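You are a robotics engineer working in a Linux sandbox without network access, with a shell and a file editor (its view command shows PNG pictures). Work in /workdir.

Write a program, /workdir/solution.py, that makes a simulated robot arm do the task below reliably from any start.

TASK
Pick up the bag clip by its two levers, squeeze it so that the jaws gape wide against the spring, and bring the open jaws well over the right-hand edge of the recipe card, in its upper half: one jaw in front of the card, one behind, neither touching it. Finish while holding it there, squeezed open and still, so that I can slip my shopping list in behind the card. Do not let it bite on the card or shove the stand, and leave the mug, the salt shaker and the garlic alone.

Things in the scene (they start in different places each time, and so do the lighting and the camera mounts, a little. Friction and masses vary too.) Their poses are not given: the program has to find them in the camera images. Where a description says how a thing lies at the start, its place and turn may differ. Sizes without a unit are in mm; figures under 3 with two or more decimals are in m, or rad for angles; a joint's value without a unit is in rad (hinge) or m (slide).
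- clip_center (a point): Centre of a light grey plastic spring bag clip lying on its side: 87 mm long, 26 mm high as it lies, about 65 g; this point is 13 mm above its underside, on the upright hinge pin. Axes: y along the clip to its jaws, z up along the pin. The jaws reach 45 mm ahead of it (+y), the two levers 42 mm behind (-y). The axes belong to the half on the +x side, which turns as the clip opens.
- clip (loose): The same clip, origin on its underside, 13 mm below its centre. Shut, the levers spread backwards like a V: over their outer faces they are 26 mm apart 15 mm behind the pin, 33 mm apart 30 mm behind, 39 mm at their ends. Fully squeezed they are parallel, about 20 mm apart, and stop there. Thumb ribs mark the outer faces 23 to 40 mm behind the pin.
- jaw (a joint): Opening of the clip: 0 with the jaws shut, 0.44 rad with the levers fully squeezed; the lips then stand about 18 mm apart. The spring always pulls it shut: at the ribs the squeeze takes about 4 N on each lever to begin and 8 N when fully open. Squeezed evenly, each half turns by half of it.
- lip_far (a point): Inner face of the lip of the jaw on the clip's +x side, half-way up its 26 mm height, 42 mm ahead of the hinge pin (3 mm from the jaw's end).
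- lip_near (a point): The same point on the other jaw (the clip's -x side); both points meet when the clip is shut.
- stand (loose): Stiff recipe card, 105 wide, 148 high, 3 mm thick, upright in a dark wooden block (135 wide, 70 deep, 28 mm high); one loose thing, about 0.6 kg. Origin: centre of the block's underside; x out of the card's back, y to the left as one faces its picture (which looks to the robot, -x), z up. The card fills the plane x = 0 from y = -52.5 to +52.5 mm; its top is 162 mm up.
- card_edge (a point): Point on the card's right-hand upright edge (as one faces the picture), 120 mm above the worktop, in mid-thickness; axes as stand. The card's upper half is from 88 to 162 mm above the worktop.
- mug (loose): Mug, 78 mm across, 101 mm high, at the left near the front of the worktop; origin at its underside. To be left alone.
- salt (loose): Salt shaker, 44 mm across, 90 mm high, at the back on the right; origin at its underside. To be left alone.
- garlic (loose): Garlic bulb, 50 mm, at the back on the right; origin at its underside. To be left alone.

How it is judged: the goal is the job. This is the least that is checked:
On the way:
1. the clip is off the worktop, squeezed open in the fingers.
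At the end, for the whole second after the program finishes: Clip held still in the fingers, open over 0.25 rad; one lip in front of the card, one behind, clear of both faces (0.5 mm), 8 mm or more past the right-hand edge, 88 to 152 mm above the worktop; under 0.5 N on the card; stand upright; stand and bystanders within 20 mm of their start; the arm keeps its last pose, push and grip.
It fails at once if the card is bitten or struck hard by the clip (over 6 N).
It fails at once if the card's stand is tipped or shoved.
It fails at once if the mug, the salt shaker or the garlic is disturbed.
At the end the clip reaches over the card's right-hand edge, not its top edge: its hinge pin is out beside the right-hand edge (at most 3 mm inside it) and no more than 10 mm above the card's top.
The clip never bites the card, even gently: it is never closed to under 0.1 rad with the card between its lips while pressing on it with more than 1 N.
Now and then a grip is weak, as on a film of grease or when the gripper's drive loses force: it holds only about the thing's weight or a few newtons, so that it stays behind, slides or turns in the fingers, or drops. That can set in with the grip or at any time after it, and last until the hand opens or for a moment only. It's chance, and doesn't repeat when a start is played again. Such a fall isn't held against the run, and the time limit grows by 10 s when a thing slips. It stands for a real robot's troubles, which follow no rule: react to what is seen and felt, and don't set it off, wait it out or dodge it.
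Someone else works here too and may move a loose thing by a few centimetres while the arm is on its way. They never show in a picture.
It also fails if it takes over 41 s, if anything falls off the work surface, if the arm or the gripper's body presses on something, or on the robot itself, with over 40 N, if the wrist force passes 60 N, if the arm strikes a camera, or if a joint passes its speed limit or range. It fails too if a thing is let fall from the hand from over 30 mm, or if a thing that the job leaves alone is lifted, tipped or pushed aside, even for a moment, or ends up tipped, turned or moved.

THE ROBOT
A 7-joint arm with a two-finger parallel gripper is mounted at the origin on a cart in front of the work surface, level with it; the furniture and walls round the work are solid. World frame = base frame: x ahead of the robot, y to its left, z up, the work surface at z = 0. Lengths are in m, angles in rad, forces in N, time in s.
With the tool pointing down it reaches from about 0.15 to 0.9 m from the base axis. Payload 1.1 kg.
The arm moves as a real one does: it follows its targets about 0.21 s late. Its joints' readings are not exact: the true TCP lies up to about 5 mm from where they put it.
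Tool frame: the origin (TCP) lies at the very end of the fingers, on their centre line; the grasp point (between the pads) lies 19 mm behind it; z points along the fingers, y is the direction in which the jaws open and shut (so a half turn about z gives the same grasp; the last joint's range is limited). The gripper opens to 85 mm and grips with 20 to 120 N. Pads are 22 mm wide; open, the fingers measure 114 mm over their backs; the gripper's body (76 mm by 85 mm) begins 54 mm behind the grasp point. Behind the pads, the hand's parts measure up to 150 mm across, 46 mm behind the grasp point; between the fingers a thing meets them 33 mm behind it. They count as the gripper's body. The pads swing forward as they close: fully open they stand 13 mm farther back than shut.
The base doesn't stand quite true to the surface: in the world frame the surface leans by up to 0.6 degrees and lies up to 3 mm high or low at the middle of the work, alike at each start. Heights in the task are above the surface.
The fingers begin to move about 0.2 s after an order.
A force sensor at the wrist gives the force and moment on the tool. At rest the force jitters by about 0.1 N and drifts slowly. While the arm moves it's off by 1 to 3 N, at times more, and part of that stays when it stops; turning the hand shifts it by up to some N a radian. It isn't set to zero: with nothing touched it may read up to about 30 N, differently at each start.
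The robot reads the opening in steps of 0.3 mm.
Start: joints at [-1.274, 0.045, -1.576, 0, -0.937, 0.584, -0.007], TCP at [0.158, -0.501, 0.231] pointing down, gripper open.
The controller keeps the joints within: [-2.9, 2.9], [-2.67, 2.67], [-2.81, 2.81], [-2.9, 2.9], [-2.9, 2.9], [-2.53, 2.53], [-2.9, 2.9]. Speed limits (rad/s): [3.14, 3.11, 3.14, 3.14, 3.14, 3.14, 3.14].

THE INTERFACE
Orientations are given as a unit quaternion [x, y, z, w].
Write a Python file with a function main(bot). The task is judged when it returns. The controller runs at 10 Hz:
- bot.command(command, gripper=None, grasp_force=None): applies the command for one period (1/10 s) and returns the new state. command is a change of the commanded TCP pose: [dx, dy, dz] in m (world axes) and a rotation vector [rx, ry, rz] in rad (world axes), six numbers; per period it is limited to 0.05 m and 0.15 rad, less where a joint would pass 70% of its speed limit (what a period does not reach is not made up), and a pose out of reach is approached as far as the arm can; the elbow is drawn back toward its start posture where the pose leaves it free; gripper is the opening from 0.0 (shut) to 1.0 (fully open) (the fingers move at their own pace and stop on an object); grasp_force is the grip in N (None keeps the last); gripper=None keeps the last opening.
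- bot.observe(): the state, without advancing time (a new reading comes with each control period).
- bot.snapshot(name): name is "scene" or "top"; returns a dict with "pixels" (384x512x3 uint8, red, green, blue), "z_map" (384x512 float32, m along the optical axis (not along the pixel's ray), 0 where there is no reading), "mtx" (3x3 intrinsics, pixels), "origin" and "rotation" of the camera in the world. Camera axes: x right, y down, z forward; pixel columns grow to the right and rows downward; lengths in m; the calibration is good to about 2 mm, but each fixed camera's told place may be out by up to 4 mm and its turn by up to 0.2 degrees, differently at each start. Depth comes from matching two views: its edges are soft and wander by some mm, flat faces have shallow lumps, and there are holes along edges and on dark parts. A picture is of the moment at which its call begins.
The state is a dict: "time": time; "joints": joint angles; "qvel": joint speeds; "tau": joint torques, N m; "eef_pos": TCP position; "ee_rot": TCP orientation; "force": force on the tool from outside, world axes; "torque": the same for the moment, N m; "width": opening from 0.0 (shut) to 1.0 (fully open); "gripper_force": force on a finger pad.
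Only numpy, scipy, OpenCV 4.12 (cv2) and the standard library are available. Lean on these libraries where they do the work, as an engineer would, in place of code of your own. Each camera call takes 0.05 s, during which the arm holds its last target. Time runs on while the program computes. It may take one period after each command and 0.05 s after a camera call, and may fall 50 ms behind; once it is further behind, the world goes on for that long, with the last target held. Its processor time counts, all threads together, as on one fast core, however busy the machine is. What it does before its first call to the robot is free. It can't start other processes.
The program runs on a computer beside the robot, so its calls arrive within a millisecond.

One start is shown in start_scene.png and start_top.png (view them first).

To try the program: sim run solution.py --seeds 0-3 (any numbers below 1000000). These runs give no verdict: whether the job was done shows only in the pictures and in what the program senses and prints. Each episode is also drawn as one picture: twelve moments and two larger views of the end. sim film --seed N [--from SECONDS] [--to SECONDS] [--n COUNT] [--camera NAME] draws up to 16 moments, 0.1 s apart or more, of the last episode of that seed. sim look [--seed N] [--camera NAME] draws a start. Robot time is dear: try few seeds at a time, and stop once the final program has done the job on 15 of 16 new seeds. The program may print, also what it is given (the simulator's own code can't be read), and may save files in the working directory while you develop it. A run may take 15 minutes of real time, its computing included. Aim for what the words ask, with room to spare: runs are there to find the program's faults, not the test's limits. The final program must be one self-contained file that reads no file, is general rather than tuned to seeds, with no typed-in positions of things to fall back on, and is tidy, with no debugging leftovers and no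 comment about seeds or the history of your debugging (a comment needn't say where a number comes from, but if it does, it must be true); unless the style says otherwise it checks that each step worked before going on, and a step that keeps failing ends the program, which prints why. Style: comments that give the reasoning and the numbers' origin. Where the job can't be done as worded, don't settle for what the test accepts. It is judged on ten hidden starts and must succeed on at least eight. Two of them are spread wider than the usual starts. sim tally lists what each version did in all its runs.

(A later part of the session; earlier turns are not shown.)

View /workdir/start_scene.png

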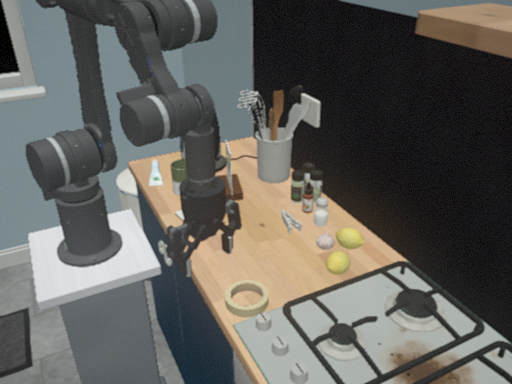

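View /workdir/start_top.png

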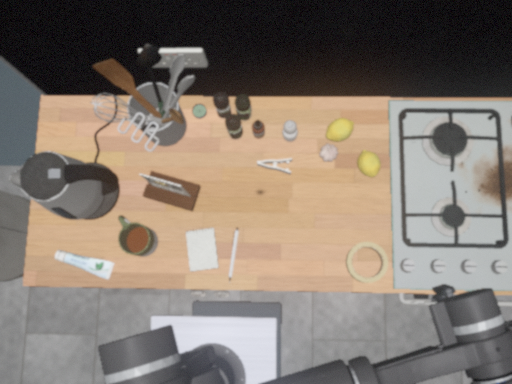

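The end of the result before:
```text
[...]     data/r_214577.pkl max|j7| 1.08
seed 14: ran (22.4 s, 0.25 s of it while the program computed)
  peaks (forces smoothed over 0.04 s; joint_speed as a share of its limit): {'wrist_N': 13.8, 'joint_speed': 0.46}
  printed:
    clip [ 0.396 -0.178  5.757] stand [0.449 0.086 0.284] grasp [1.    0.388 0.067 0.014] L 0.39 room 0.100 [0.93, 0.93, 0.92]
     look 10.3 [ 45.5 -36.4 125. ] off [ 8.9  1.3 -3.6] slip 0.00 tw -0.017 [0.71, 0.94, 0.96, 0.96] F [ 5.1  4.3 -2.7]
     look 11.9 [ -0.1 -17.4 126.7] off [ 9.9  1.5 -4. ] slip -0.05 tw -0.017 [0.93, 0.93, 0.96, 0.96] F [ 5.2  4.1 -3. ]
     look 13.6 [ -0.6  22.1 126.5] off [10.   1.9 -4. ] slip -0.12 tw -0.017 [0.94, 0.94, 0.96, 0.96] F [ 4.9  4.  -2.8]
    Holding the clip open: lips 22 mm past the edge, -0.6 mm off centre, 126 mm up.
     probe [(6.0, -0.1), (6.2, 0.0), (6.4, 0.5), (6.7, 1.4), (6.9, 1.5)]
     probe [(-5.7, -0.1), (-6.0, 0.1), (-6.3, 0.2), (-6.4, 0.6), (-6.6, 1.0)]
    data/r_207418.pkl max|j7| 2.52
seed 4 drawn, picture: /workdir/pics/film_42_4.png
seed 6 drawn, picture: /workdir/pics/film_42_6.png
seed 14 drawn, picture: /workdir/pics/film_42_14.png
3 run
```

```bash
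cd /workdir; sed -n '1,/^class Arm/p' solution.py; awk 'length>100{print FILENAME":"NR": "length}' solution.py
```

```text
"""Hold the bag clip, squeezed open, over the right-hand edge of the recipe card.

The open lips leave 7.5 mm on each side of the card, while the errors of camera
and arm together can pass 10 mm. So the held clip and the card are measured in
the same top picture, where those errors cancel, and the arm moves by the
difference. An upright hand hides both from that camera, so the hand leans back,
away from the jaws; it also grasps with that lean, which leaves the clip level.

Depth is too soft for millimetres: it gives only the worktop and the obstacles.
Poses come from fitting rendered shapes to the colour pictures.

Units are m, rad, N and s. Sizes are from the task text unless noted otherwise.
A thing on the worktop has the pose (x, y, yaw); the hand has (x, y, z, yaw, tilt, roll).
"""
from collections import namedtuple
from itertools import chain, product

import cv2
import numpy as np
from scipy import ndimage
from scipy.optimize import least_squares
from scipy.spatial.transform import Rotation

cv2.setNumThreads(1)  # every thread's time is charged, so more threads gain nothing

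# The clip. Its frame here: origin at its centre, x towards the jaws, z along the pin.
CLIP_HEIGHT = 0.026
LIP_AHEAD = 0.042
LEVER_LENGTH = 0.042
LEVER_SPAN = 0.039
FULL_GAPE = 0.44
GRIP_BEHIND = 0.030  # on the thumb ribs, with the 22 mm pads wholly on the levers
# One half of the shut clip as convex pieces, in mm, fitted to top-camera pictures.
CLIP_HALF = [np.array(piece) / 1000 for piece in (
    [(0, 9.7), (0, 5.7), (-42.5, 15.5), (-42.5, 19.5)],       # lever
    [(-29.5, 15.5), (-34, 16.5), (-35.5, 7.3), (-31, 6.3)],   # its stop
    [(-3.2, 0), (3.2, 0), (3.2, 7.7), (-3.2, 7.7)],           # hinge
    [(0, 9.7), (0, 5.7), (7.5, 6.9), (7.5, 10.9)],            # root of the jaw
    [(7.5, 6.9), (7.5, 10.9), (45, 3.6), (45, 0)])]           # jaw

# The stand: half depth, half width, height of the top.
BLOCK = (0.035, 0.0675, 0.028)
CARD = (0.0015, 0.0525, 0.162)

# The hand.
STROKE = 0.085
SPARE = 0.014         # between each open pad and its lever's end
OPENING = LEVER_SPAN + 2 * SPARE
GRIP_FORCE = 40.0     # five times what the spring needs
SQUEEZED = (0.015, 0.0225)  # the opening read 17 to 18 mm in trials with the levers on their stops
RELAXED = 0.025       # an opening at which the levers are off their stops
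TIP_CLEARANCE = 0.007  # fingertips over the worktop: more than the arm's 5 mm error
PAD_SWING = 0.003     # about how far the pads swing forward during the squeeze
# Judging by how the clip sat in them in trials, the fingers stand this far from their reading.
ARM_BIAS = np.array([0.003, 0.0035, 0.0])

# The goal. Depths are those of the lips past the card's edge.
LIP_HEIGHTS = (0.122, 0.132)  # middle of the upper half; higher if something is underneath
STANDOFF_DEPTH = -0.060  # safe even if the stand was moved a few centimetres meanwhile
GATE_DEPTH = -0.018      # where the last alignment is made
FINAL_DEPTH = 0.023      # 8 mm are required; the hinge would meet the edge at 38 mm
MAX_SLIP = 0.3           # a clip turned further than this in the pads is grasped afresh
HANGING = 1.5            # the slip of a clip that dangles from the pads

AMPLE_ROOM = 0.018    # clearance that is good enough to stop looking for a better plan
LEAST_ROOM = 0.003    # clearance below which a plan is refused
PERIOD = 0.1
SETTLE_STEPS = 4      # twice the arm's lag
ATTEMPTS = 4


class StepFailed(Exception):
    """A step's check did not pass; the message says which."""


class GripFailed(StepFailed):
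    """The clip is not held as it should be, and has to be grasped afresh."""


# ---------------------------------------------------------------- geometry

def wrap(angle):
    return (angle + np.pi) % (2 * np.pi) - np.pi


def frame(yaw, tilt=0.0, roll=0.0):
    """Rotation by yaw about z, tilt about the new y (positive dips x), roll about the new x."""
    return Rotation.from_euler("ZYX", (yaw, tilt, roll)).as_matrix()


def prism(outline, low, high):
    return np.array([(x, y, z) for z in (low, high) for x, y in outline])


def cuboid(half_x, half_y, low, high):
    return prism([(i * half_x, j * half_y) for i in (-1, 1) for j in (-1, 1)], low, high)


def clip_solids(gape):
    """Corners of the clip's convex pieces: (piece, corner, xyz), the top corners last."""
    half = np.array([prism(p, -CLIP_HEIGHT / 2, CLIP_HEIGHT / 2) for p in CLIP_HALF])
    half = half @ frame(gape / 2).T
    return np.concatenate([half, half * (1, -1, 1)])


def clip_layers(solids):
    """The clip as seen from above, front to back: its lit top, its shaded walls."""
    return [solids[:, 4:], solids]


SHUT_CLIP, OPEN_CLIP = clip_solids(0.0), clip_solids(FULL_GAPE)
# Front to back as seen from above: the card's bright top edge, the card, the block.
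STAND_SOLIDS = np.array([cuboid(*CARD[:2], CARD[2], CARD[2]),
                         cuboid(*CARD[:2], BLOCK[2], CARD[2]),
                         cuboid(*BLOCK[:2], 0.0, BLOCK[2])])


def hand_solids(opening):
    """Boxes round fingers, linkage, body and wrist tube; z runs up from the TCP."""
    return np.array([cuboid(0.012, opening / 2 + 0.015, 0.0, 0.040),
                     cuboid(0.018, opening / 2 + 0.028, 0.040, 0.060),
                     cuboid(0.020, opening / 4 + 0.054, 0.060, 0.110),
                     cuboid(0.040, 0.043, 0.073, 0.270)])


class Hold(namedtuple("Hold", "side lean offset slip twist")):
    """How the clip sits in the hand.

    side: +1 or -1, the jaws point along this sign of the hand's x axis.
    lean: how far the hand leant back when it took the level clip.
    offset: from the TCP to the gripped point of the levers, in the hand's frame.
    slip: how far the jaws have since turned downwards about that point.
    twist: how far they are turned to the left about it.
    """

    def place(self, hand, points):
        """World positions of points given in the clip's frame."""
        turn = frame(0.0 if self.side > 0 else np.pi, self.lean + self.slip) @ frame(self.twist)
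        in_hand = (np.asarray(points) + (GRIP_BEHIND, 0, 0)) @ turn.T + self.offset
        return in_hand @ frame(*hand[3:]).T + hand[:3]

    def lips(self, hand):
        return self.place(hand, (LIP_AHEAD, 0, 0))


def hand_pose(position, heading, lean, side):
    """Hand pose for jaws pointing along heading, and the last joint's angle in it.

    That angle is about the base joint's less the yaw. In trials the base joint
    pointed at a spot 0.57 m up the tool axis. The yaw is unwrapped around it, so
    a straight blend between two poses does not run through the joint's stop.
    """
    yaw, tilt = heading + (0.0 if side > 0 else np.pi), -side * lean
    x, y, _ = position + 0.57 * frame(yaw, tilt)[:, 2]
    base = np.arctan2(y, x)
    last_joint = wrap(base - yaw)
    return np.r_[position, base - last_joint, tilt, 0.0], last_joint


# ---------------------------------------------------------------- pictures

class View:
    """A few averaged frames of one camera, with the pixels sorted by colour."""

    SUPERSAMPLE = 8
    BLUR = 0.95  # pixels; fitted to the top camera's pictures

    def __init__(self, bot, name, frames=1):
        shots = [bot.snapshot(name) for _ in range(frames)]
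        self.rgb = np.mean([s["pixels"] for s in shots], axis=0, dtype=np.float32)
        depths = np.array([s["z_map"] for s in shots])
        self.depth = depths.sum(0) / np.maximum((depths > 0).sum(0), 1)
        self.origin = shots[0]["origin"]
        self.matrix = shots[0]["mtx"] @ Rotation.from_quat(shots[0]["rotation"]).as_matrix().T

        # Colours are judged against the orange worktop, as the lighting varies. In the
        # pictures the block is about half as bright as it, and the clip has no colour.
        red, blue = self.rgb[..., 0], self.rgb[..., 2]
        sample = self.rgb[::4, ::4]
        self.wood_colour = np.median(sample[sample[..., 0] - sample[..., 2] > 35], axis=0)
        self.brightness = red / self.wood_colour[0]
        tint = (red - blue) / (red + 1) / (1 - self.wood_colour[2] / self.wood_colour[0])
        self.wood = (tint > 0.6) & (self.brightness > 0.75)
        self.brown = (tint > 0.8) & (self.brightness < 0.72) & (self.brightness > 0.25)
        self.grey = (tint < 0.5) & (self.brightness > 0.55)

    def project(self, points):
        q = (points - self.origin) @ self.matrix.T
        return q[..., :2] / q[..., 2:]

    def cloud(self):
        """World point of each pixel; NaN where there is no reading."""
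        v, u = np.indices(self.depth.shape)
        z = np.where(self.depth > 0, self.depth, np.nan)
        return np.dstack([u * z, v * z, z]) @ np.linalg.inv(self.matrix).T + self.origin

    def sample(self, image, points):
        """Values of an image at a grid of world points."""
        where = self.project(points).astype(np.float32)
        return cv2.remap(image.astype(np.float32), where, None, cv2.INTER_LINEAR)

    def window(self, solids, margin):
        """Slices of the picture that hold the solids with a margin of pixels."""
        uv = self.project(np.reshape(solids, (-1, 3)))
        low, high = uv.min(0).astype(int) - margin, uv.max(0).astype(int) + margin + 2
        if (low < 0).any() or (high > self.depth.shape[::-1]).any():
            raise StepFailed("the thing looked for is outside the picture")
        return np.s_[low[1]:high[1], low[0]:high[0]]

    def render(self, layers, window):
        """Share of each pixel covered by the first layer, by the first two, and so on."""
        rows, cols = window
        size = np.array([cols.stop - cols.start, rows.stop - rows.start])
        canvas = np.zeros(size[::-1] * self.SUPERSAMPLE, np.uint8)
        shares = []
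        for solids in layers:
            uv = (self.project(solids) - (cols.start, rows.start) + 0.5) * self.SUPERSAMPLE - 0.5
            for corners in np.round(uv * 16).astype(np.int32):
                cv2.fillConvexPoly(canvas, cv2.convexHull(corners), 255, shift=4)
            share = cv2.resize(canvas, size, interpolation=cv2.INTER_AREA) / np.float32(255)
            shares.append(cv2.GaussianBlur(share, (0, 0), self.BLUR))
        return shares

    def silhouette(self, solids, margin):
        """Mask of the solids in the whole picture, grown by a margin of pixels."""
        mask = np.zeros(self.depth.shape, np.uint8)
        for corners in np.round(self.project(solids)).astype(np.int32):
            cv2.fillConvexPoly(mask, cv2.convexHull(corners), 1)
        return grow(mask, margin)


def linear(rgb):
    """Undo the display gamma: the camera blurs light, which fattens bright parts."""
    return 255 * (rgb / 255) ** 2.2


def grow(mask, margin):
    return cv2.dilate(mask.astype(np.uint8), np.ones((2 * margin + 1,) * 2, np.uint8)) > 0


def fit_shape(view, layers_at, start, steps, hidden=None, backdrop=None):
    """Fit a shape's parameters to a picture; return them and the share of variance explained.

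    layers_at(parameters) lists the shape's layers from front to back. Each layer's
    colour, and the background's, is solved for at every step. backdrop is what lies
    behind, if not plain. steps are parameter changes worth about a fifth of a pixel.
    """
    window = view.window(np.vstack([layer.reshape(-1, 3) for layer in layers_at(start)]), 6)
    used = grow(view.render(layers_at(start), window)[-1] > 0.3, 3)
    if hidden is not None:
        used &= ~hidden[window]
    if used.sum() < 60:
        return start, 0.0
    seen = linear(view.rgb[window][used])

    def residual(delta):
        shares = [s[used] for s in view.render(layers_at(start + delta * steps), window)]
        wanted = seen
        if backdrop is not None:
            wanted = seen - backdrop[window][used] * (1 - shares[-1][:, None])
        basis = np.column_stack(shares + [np.ones(len(seen))])
        return (basis @ np.linalg.lstsq(basis, wanted, rcond=None)[0] - wanted).ravel()

    def jacobian(delta):  # whole steps, since the rendering does not respond to tiny ones
        return np.column_stack([(residual(delta + e) - residual(delta - e)) / 2
                                for e in np.eye(len(start))])

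    result = least_squares(residual, np.zeros(len(start)), jacobian, x_scale=5.0,
                           loss="soft_l1", f_scale=15.0, ftol=2e-3, xtol=1e-2, max_nfev=10)
    return start + result.x * steps, 1 - np.mean(result.fun ** 2) / seen.var(0).mean()


Match = namedtuple("Match", "score shift missing")


def match_clip(view, before, solids):
    """Slide the held clip's outline over the pixels that have turned grey since the survey.

    Gives the best score, its shift in pixels, and the share of the outline that shows background.
    """
    reach = 5  # pixels: 12 mm, the errors of camera and arm together
    same = np.abs(view.brightness - before.brightness) < 0.1
    background = view.wood | (view.brown & before.brown & same)
    evidence = np.float32(view.grey & ~(before.grey & same)) - background
    outline = np.float32(view.render([solids], view.window(solids, 2))[0] > 0.5)
    window = view.window(solids, 2 + reach)
    _, score, _, (u, v) = cv2.minMaxLoc(cv2.matchTemplate(evidence[window], outline, cv2.TM_CCORR))
    missing = cv2.matchTemplate(np.float32(background[window]), outline, cv2.TM_CCORR)[v, u]
    return Match(score, np.array([u, v]) - reach, missing / outline.sum())


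# ---------------------------------------------------------------- the scene

class Scene:
    """Worktop, clip, stand and obstacles, surveyed with the arm out of the way."""

    CELL = 0.0025  # about one pixel of the top camera

    def __init__(self, bot):
        self.top, self.side = View(bot, "top", 3), View(bot, "scene", 2)
        cloud = self.top.cloud()
        # The two cameras' height errors are independent, so their mean is better than either.
        plane, flat = self._fit_worktop(cloud[self.top.wood])
        self.plane = (plane + self._fit_worktop(self.side.cloud()[self.side.wood])[0]) / 2
        self.low, self.high = np.percentile(flat[:, :2], [0.3, 99.7], axis=0)
        self.grid = np.dstack(np.meshgrid(*[np.arange(a, b, self.CELL)
                                            for a, b in zip(self.low, self.high)]))
        height = np.nan_to_num(cloud[..., 2] - cloud[..., :2] @ plane[:2] - plane[2])
        self.stand = self._find_stand(self.top, grow(height > CARD[2] + 0.03, 2))
        self.clip = self._find_clip(height)
        # The hand's lean at the card. The further left of the camera the card is, the
        # more of the clip the arm hides; these leans kept it in view in trials.
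        self.lean = max(0.31 + 0.43 * (self.card_frame()[0][1] - self.top.origin[1]), 0.3)
        known = (self.top.silhouette(self.lying(SHUT_CLIP, self.clip), 3)
                 | self.top.silhouette(self.lying(STAND_SOLIDS, self.stand), 3))
        self.bare = self.top.wood | known
        solid = ndimage.binary_opening(height > 0.015, np.ones((3, 3)))  # no stray readings
        self.clutter = self._columns(cloud[solid & ~grow(known, 1)])
        # What lies behind the held clip in later pictures, as a difference from plain wood.
        self.backdrop = ~known[..., None] * (linear(self.top.rgb) - linear(self.top.wood_colour))

    @staticmethod
    def _fit_worktop(points):
        """Plane z = a x + b y + c through wood-coloured points, and the points on it."""
        points = points[np.abs(points[:, 2]) < 0.025][::5]
        if len(points) < 500:
            raise StepFailed("the worktop is not in view")
        for _ in range(3):
            basis = np.c_[points[:, :2], np.ones(len(points))]
            plane = np.linalg.lstsq(basis, points[:, 2], rcond=None)[0]
            error = basis @ plane - points[:, 2]
            points = points[np.abs(error) < 2.5 * error.std()]
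        return plane, points

    def _columns(self, points):
        """Points over the worktop, thinned to 8 mm and filled in downwards (unseen from above)."""
        points = points[(points[:, 0] > self.low[0] + 0.04) & (points[:, 0] < self.high[0] - 0.02)]
        points = np.vstack([points - (0, 0, drop) for drop in np.arange(0, 0.1, 0.024)])
        points = points[points[:, 2] > 0.01]
        cells = np.round(points / 0.008).astype(int) @ (1, 1 << 10, 1 << 20)
        return points[np.unique(cells, return_index=True)[1]]

    def above(self, xy, height):
        """World points at a height over the worktop."""
        z = xy @ self.plane[:2] + self.plane[2] + height
        return np.concatenate([xy, np.asarray(z)[..., None]], axis=-1)

    def lying(self, solids, pose):
        """A thing's solids, resting on the worktop at a pose."""
        return solids @ frame(pose[2]).T + self.above(pose[:2], -solids[..., 2].min())

    def _search(self, evidence, solids, yaws, allowed, stride=1):
        """Pose whose footprint holds the most evidence and whose surroundings hold the least."""
        cell = self.CELL * stride
        radius = int(np.linalg.norm(solids[..., :2], axis=-1).max() / cell) + 4
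        evidence = np.ascontiguousarray(evidence[::stride, ::stride])
        best_score, best_pose = -np.inf, None
        for yaw in yaws:
            inside = np.zeros((2 * radius + 1,) * 2, np.float32)
            for corners in ((solids @ frame(yaw).T)[..., :2] / cell + radius) * 16:
                cv2.fillConvexPoly(inside, cv2.convexHull(corners.astype(np.int32)), 1, shift=4)
            ring = grow(inside, 3) - inside
            score = cv2.filter2D(evidence, -1, inside / inside.sum() - ring / ring.sum())
            score *= allowed[::stride, ::stride]
            peak = np.unravel_index(score.argmax(), score.shape)
            if score[peak] > best_score:
                best_score, best_pose = score[peak], np.r_[self.grid[::stride, ::stride][peak], yaw]
        return best_pose

    def _find_clip(self, height):
        view, grid = self.top, self.above(self.grid, CLIP_HEIGHT / 2)
        # Soft depth shows the clip at about half its height; paper is lower, the salt higher.
        raised = view.sample(cv2.blur(height, (5, 5)), grid)
        allowed = (raised > 0.003) & (raised < 0.04)
        evidence = view.sample(view.grey, grid)
        for _ in range(3):
            guess = self._search(evidence, SHUT_CLIP, np.radians(np.arange(0, 360, 10)), allowed)
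            pose, quality = fit_shape(view, lambda p: clip_layers(self.lying(SHUT_CLIP, p)),
                                      guess, (5e-4, 5e-4, 0.015))
            if quality > 0.75:
                return pose
            allowed &= np.linalg.norm(self.grid - guess[:2], axis=-1) > 0.02
        raise StepFailed("no clip is to be seen lying on its side")

    def _find_stand(self, view, hidden, last=None):
        """The stand's pose. Its last one, if known, is tried first and narrows the search."""
        def fit(pose):
            for _ in range(2):  # the second pass picks its pixels around a good pose
                pose, quality = fit_shape(view, lambda p: self.lying(STAND_SOLIDS, p)[:, None],
                                          pose, (5e-4, 5e-4, 0.01), hidden)
            return pose, quality

        pose, quality = None, 0.0
        allowed = np.ones(self.grid.shape[:2], bool)
        if last is not None:
            pose, quality = fit(last)
            allowed = np.linalg.norm(self.grid - last[:2], axis=-1) < 0.08
        evidence = view.sample((view.brown * 1.0 - view.wood) * ~hidden,
                               self.above(self.grid, BLOCK[2]))
        allowed &= cv2.blur(np.maximum(evidence, 0), (25, 25)) > 0.15  # some brown within 30 mm
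        for _ in range(3):
            if quality > 0.87:  # right fits gave 0.91 or more in trials
                break
            # The picture faces the robot, which settles the block's half-turn symmetry.
            guess = self._search(evidence, STAND_SOLIDS[2:], np.arange(-1.0, 1.01, 0.1), allowed, 2)
            pose, quality = max((pose, quality), fit(guess), key=lambda found: found[1])
            allowed &= np.linalg.norm(self.grid - guess[:2], axis=-1) > 0.03
        if quality < 0.7:
            raise StepFailed(f"the card's stand is not to be seen (fit {quality:.2f})")
        return pose

    def bare_spot(self, near):
        """The nearest point with 0.12 m of bare wood all round: room for clip and hand."""
        bare = self.top.sample(self.bare, self.above(self.grid, 0.0)) > 0.5
        bare = ndimage.binary_closing(bare, iterations=4)  # knots in the wood don't count
        bare &= np.linalg.norm(self.grid - self.stand[:2], axis=-1) > np.hypot(*BLOCK[:2])
        space = ndimage.distance_transform_edt(bare) * self.CELL
        spots = self.grid[space >= min(0.12, space.max())]
        return spots[np.linalg.norm(spots - near, axis=1).argmin()]

    def card_frame(self):
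        """Foot of the card's right-hand edge, and axes: out of its back, into the card, up."""
        axes = frame(self.stand[2])
        return self.above(self.stand[:2] - CARD[1] * axes[:2, 1], 0.0), axes

    def clip_has_moved(self, view):
        """Whether the side camera, which sees under the hand, finds wood where the clip was."""
        solids = self.lying(SHUT_CLIP, self.clip)
        near = view.silhouette(solids, 4)  # 4 pixels allow for the cameras' disagreement
        was, now = near & self.side.grey, near & view.grey
        changed = (was & view.wood).sum() + (now & self.side.wood).sum()
        return changed > 0.25 * max(was.sum(), now.sum(), 40)

    def droop(self, view, hand, hold):
        """How far the side camera shows the jaws to have turned down in the pads."""
        slips = (0.0, 0.25, 0.5, 0.8, 1.1, HANGING)
        matches = [match_clip(view, self.side, hold._replace(slip=slip).place(hand, OPEN_CLIP))
                   for slip in slips]
        # From some sides the hand hides the jaws, which proves nothing. So a slip is only
        # believed if the background shows where a firmly held clip would be.
        if matches[0].missing < 0.15:
            return 0.0
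        return slips[np.argmax([match.score for match in matches])]

    def measure(self, view, hand, hold, angle):
        """Find the stand and the held clip in one top picture; return the corrected hold.

        The corrected offset takes up the errors of camera and arm as well, so that
        hold.lips() is right relative to the card. One picture cannot tell twist from
        slip, so only the one named by angle is fitted.
        """
        axes = frame(*hand[3:])
        arm = (grow(view.cloud()[..., 2] > CARD[2] + 0.04, 3)
               | view.silhouette(hand_solids(SQUEEZED[1]) @ axes.T + hand[:3], 2))
        clip = view.silhouette(hold.place(hand, OPEN_CLIP), 4)
        self.stand = self._find_stand(view, arm | clip, self.stand)
        stand = self.lying(STAND_SOLIDS, self.stand)
        hidden = arm | view.silhouette(stand[:2], 2)

        def moved(p):
            return hold._replace(offset=hold.offset + (p[0], p[1], 0) @ axes, **{angle: p[2]})

        backdrop = self.backdrop.copy()
        window = view.window(stand, 4)
        block_colour = np.median(view.rgb[window][view.brown[window]], axis=0)
        backdrop[window] += (view.render([stand[2:]], window)[0][..., None]
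                             * (linear(block_colour) - linear(view.wood_colour)))

        view.grey &= ~hidden
        shift = match_clip(view, self.top, hold.place(hand, OPEN_CLIP)).shift
        lips = hold.lips(hand)
        pixels_per_mm = (view.project(lips + 0.001 * np.eye(3)[:2]) - view.project(lips)).T
        best = np.r_[0.001 * np.linalg.solve(pixels_per_mm, shift), getattr(hold, angle)]
        steps = (5e-4, 5e-4, 0.01 if angle == "twist" else 0.04)
        for _ in range(2):  # the second pass picks its pixels around a good pose
            best, quality = fit_shape(view, lambda p: clip_layers(moved(p).place(hand, OPEN_CLIP)),
                                      best, steps, hidden, backdrop)
        if quality < 0.7:  # right fits gave 0.8 or more in trials
            raise GripFailed(f"the open clip is not to be seen in the hand (fit {quality:.2f})")
        return moved(best)

    def room(self, poses, hold=None, opening=OPENING):
        """Least clearance of the hand, and of the clip if one is held, over some poses."""
        y, z = np.meshgrid(np.linspace(-1, 1, 12), np.linspace(0, 1, 12))
        card = np.dstack([0 * y, y * CARD[1], z * CARD[2]])
        block = np.dstack([(2 * z - 1) * BLOCK[0], y * BLOCK[1], 0 * y + BLOCK[2]])
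        points = np.vstack([self.clutter, *self.lying(np.vstack([card, block]), self.stand)])
        boxes = hand_solids(SQUEEZED[1] if hold else opening)
        least = 0.1
        for pose in poses:
            axes = frame(*pose[3:])
            near = points[np.abs(points[:, :2] - pose[:2]).max(1) < 0.18]
            pairs = [((near - pose[:3]) @ axes, box) for box in boxes]
            if hold:
                centre = hold.place(pose, np.zeros(3))
                clip_axes = (hold.place(pose, np.eye(3)) - centre).T
                pairs.append(((near - centre) @ clip_axes, OPEN_CLIP.reshape(-1, 3)))
            for local, box in pairs:
                outside = local - np.clip(local, box.min(0), box.max(0))
                least = np.linalg.norm(outside, axis=1).min(initial=least)
            # The wall rises from the worktop's back edge. In the depth pictures the
            # wrist's motors are 0.31 m up the tool axis and reach about 0.1 m from it.
            least = min(least, self.high[0] - (pose[0] + 0.31 * axes[0, 2] + 0.1))
        return least


# ---------------------------------------------------------------- planning

def roomiest(options, room_of, enough=AMPLE_ROOM):
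    """The first option with enough clearance, or else the one with most; and its clearance."""
    tried = []
    for option in options:
        tried.append((option, room_of(option)))
        if tried[-1][1] >= enough:
            break
    return max(tried, key=lambda pair: pair[1])


def raised(pose, rise):
    return pose + (0, 0, rise, 0, 0, 0)


def card_pose(scene, hold, depth, height):
    """Hand pose that puts the lips astride the card's plane, depth past its edge."""
    foot, axes = scene.card_frame()
    goal = foot + axes @ (0, depth, height)
    pose, _ = hand_pose(goal, scene.stand[2] + np.pi / 2 - hold.twist, scene.lean, hold.side)
    pose[:3] += goal - hold.lips(pose)
    return pose


Grasp = namedtuple("Grasp", "pose side lean opening spare")


def grasp_options(scene, last_joint):
    """Grasps on the levers, best first: centred and with the final lean, then more cramped."""
    foot, axes = scene.card_frame()
    standoff = foot + axes[:, 1] * (STANDOFF_DEPTH - LIP_AHEAD - GRIP_BEHIND)
    leans = np.linspace(scene.lean, -0.1, 6)
    # Gaps to the left and right lever, turn of the hand, shift towards the levers' ends, lean.
    # A turn of half the gape lays one finger close along its lever.
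    usual = product([(SPARE, SPARE), (0.009, SPARE), (SPARE, 0.009)], [0.0], [0.0], leans)
    cramped = product([(0.005, 0.01), (0.01, 0.005)], (0.0, FULL_GAPE / 2, -FULL_GAPE / 2),
                      (0.0, 0.005), leans[::2])
    for (left, right), turn, back, lean in chain(usual, cramped):
        # The pads' lower corners clear the worktop, and their centre line crosses
        # the gripped point at two thirds of the levers' height.
        tip = TIP_CLEARANCE + 0.011 * abs(np.sin(lean))
        behind = GRIP_BEHIND + back - (2 / 3 * CLIP_HEIGHT - tip) * np.tan(lean)
        heading = scene.clip[2] + turn
        lever_ends = scene.clip[:2] - LEVER_LENGTH * frame(scene.clip[2])[:2, 0]
        shift = frame(heading)[:2, :2] @ (LEVER_LENGTH - behind, (left - right) / 2)
        position = scene.above(lever_ends + shift, tip)

        def cost(side):  # keep the last joint 0.5 rad off its stops, then turn it least
            here = hand_pose(position, heading, lean, side)[1]
            there = hand_pose(standoff, scene.stand[2] + np.pi / 2, scene.lean, side)[1]
            return max(abs(here), abs(there), 2.4), abs(here - last_joint) + abs(there - here)

        side = min((1, -1), key=cost)
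        yield Grasp(hand_pose(position, heading, lean, side)[0], side, lean,
                    LEVER_SPAN + left + right, min(left, right))


def plan_grasp(scene, last_joint):
    def room_of(grasp):
        descent = [raised(grasp.pose, rise) for rise in (0, 0.03, 0.06, 0.1)]
        # Room won from a neighbour is lost to the clip, which matters a little less.
        return min(scene.room(descent, opening=grasp.opening), grasp.spare + 0.005)

    grasp, room = roomiest(grasp_options(scene, last_joint), room_of)
    if room < LEAST_ROOM:
        raise StepFailed("there is no room for the hand round the clip's levers")
    return grasp


def plan_route(scene, start, goal, hold=None):
    """Waypoints to the goal: straight, round by the open side, or over the top."""
    routes = [[goal]]
    for aside in ((0, -0.05), (-0.06, -0.03)):
        routes.append([(start + goal) / 2 + (*aside, 0, 0, 0, 0), goal])
    for rise in (0.0, 0.05, 0.1):
        level = max(start[2], goal[2]) + rise
        routes.append([raised(start, level - start[2]), raised(goal, level - goal[2]), goal])

    def room_of(route):
        legs = [np.linspace(a, b, 12) for a, b in zip([start] + route, route)]
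        return scene.room(np.vstack(legs), hold)

    # No route can have more room than its two ends.
    return roomiest(routes, room_of, min(AMPLE_ROOM, 0.9 * scene.room([start, goal], hold)))[0]


# ---------------------------------------------------------------- the arm

class Arm:
solution.py:740: 101
solution.py:791: 102
solution.py:804: 102
```

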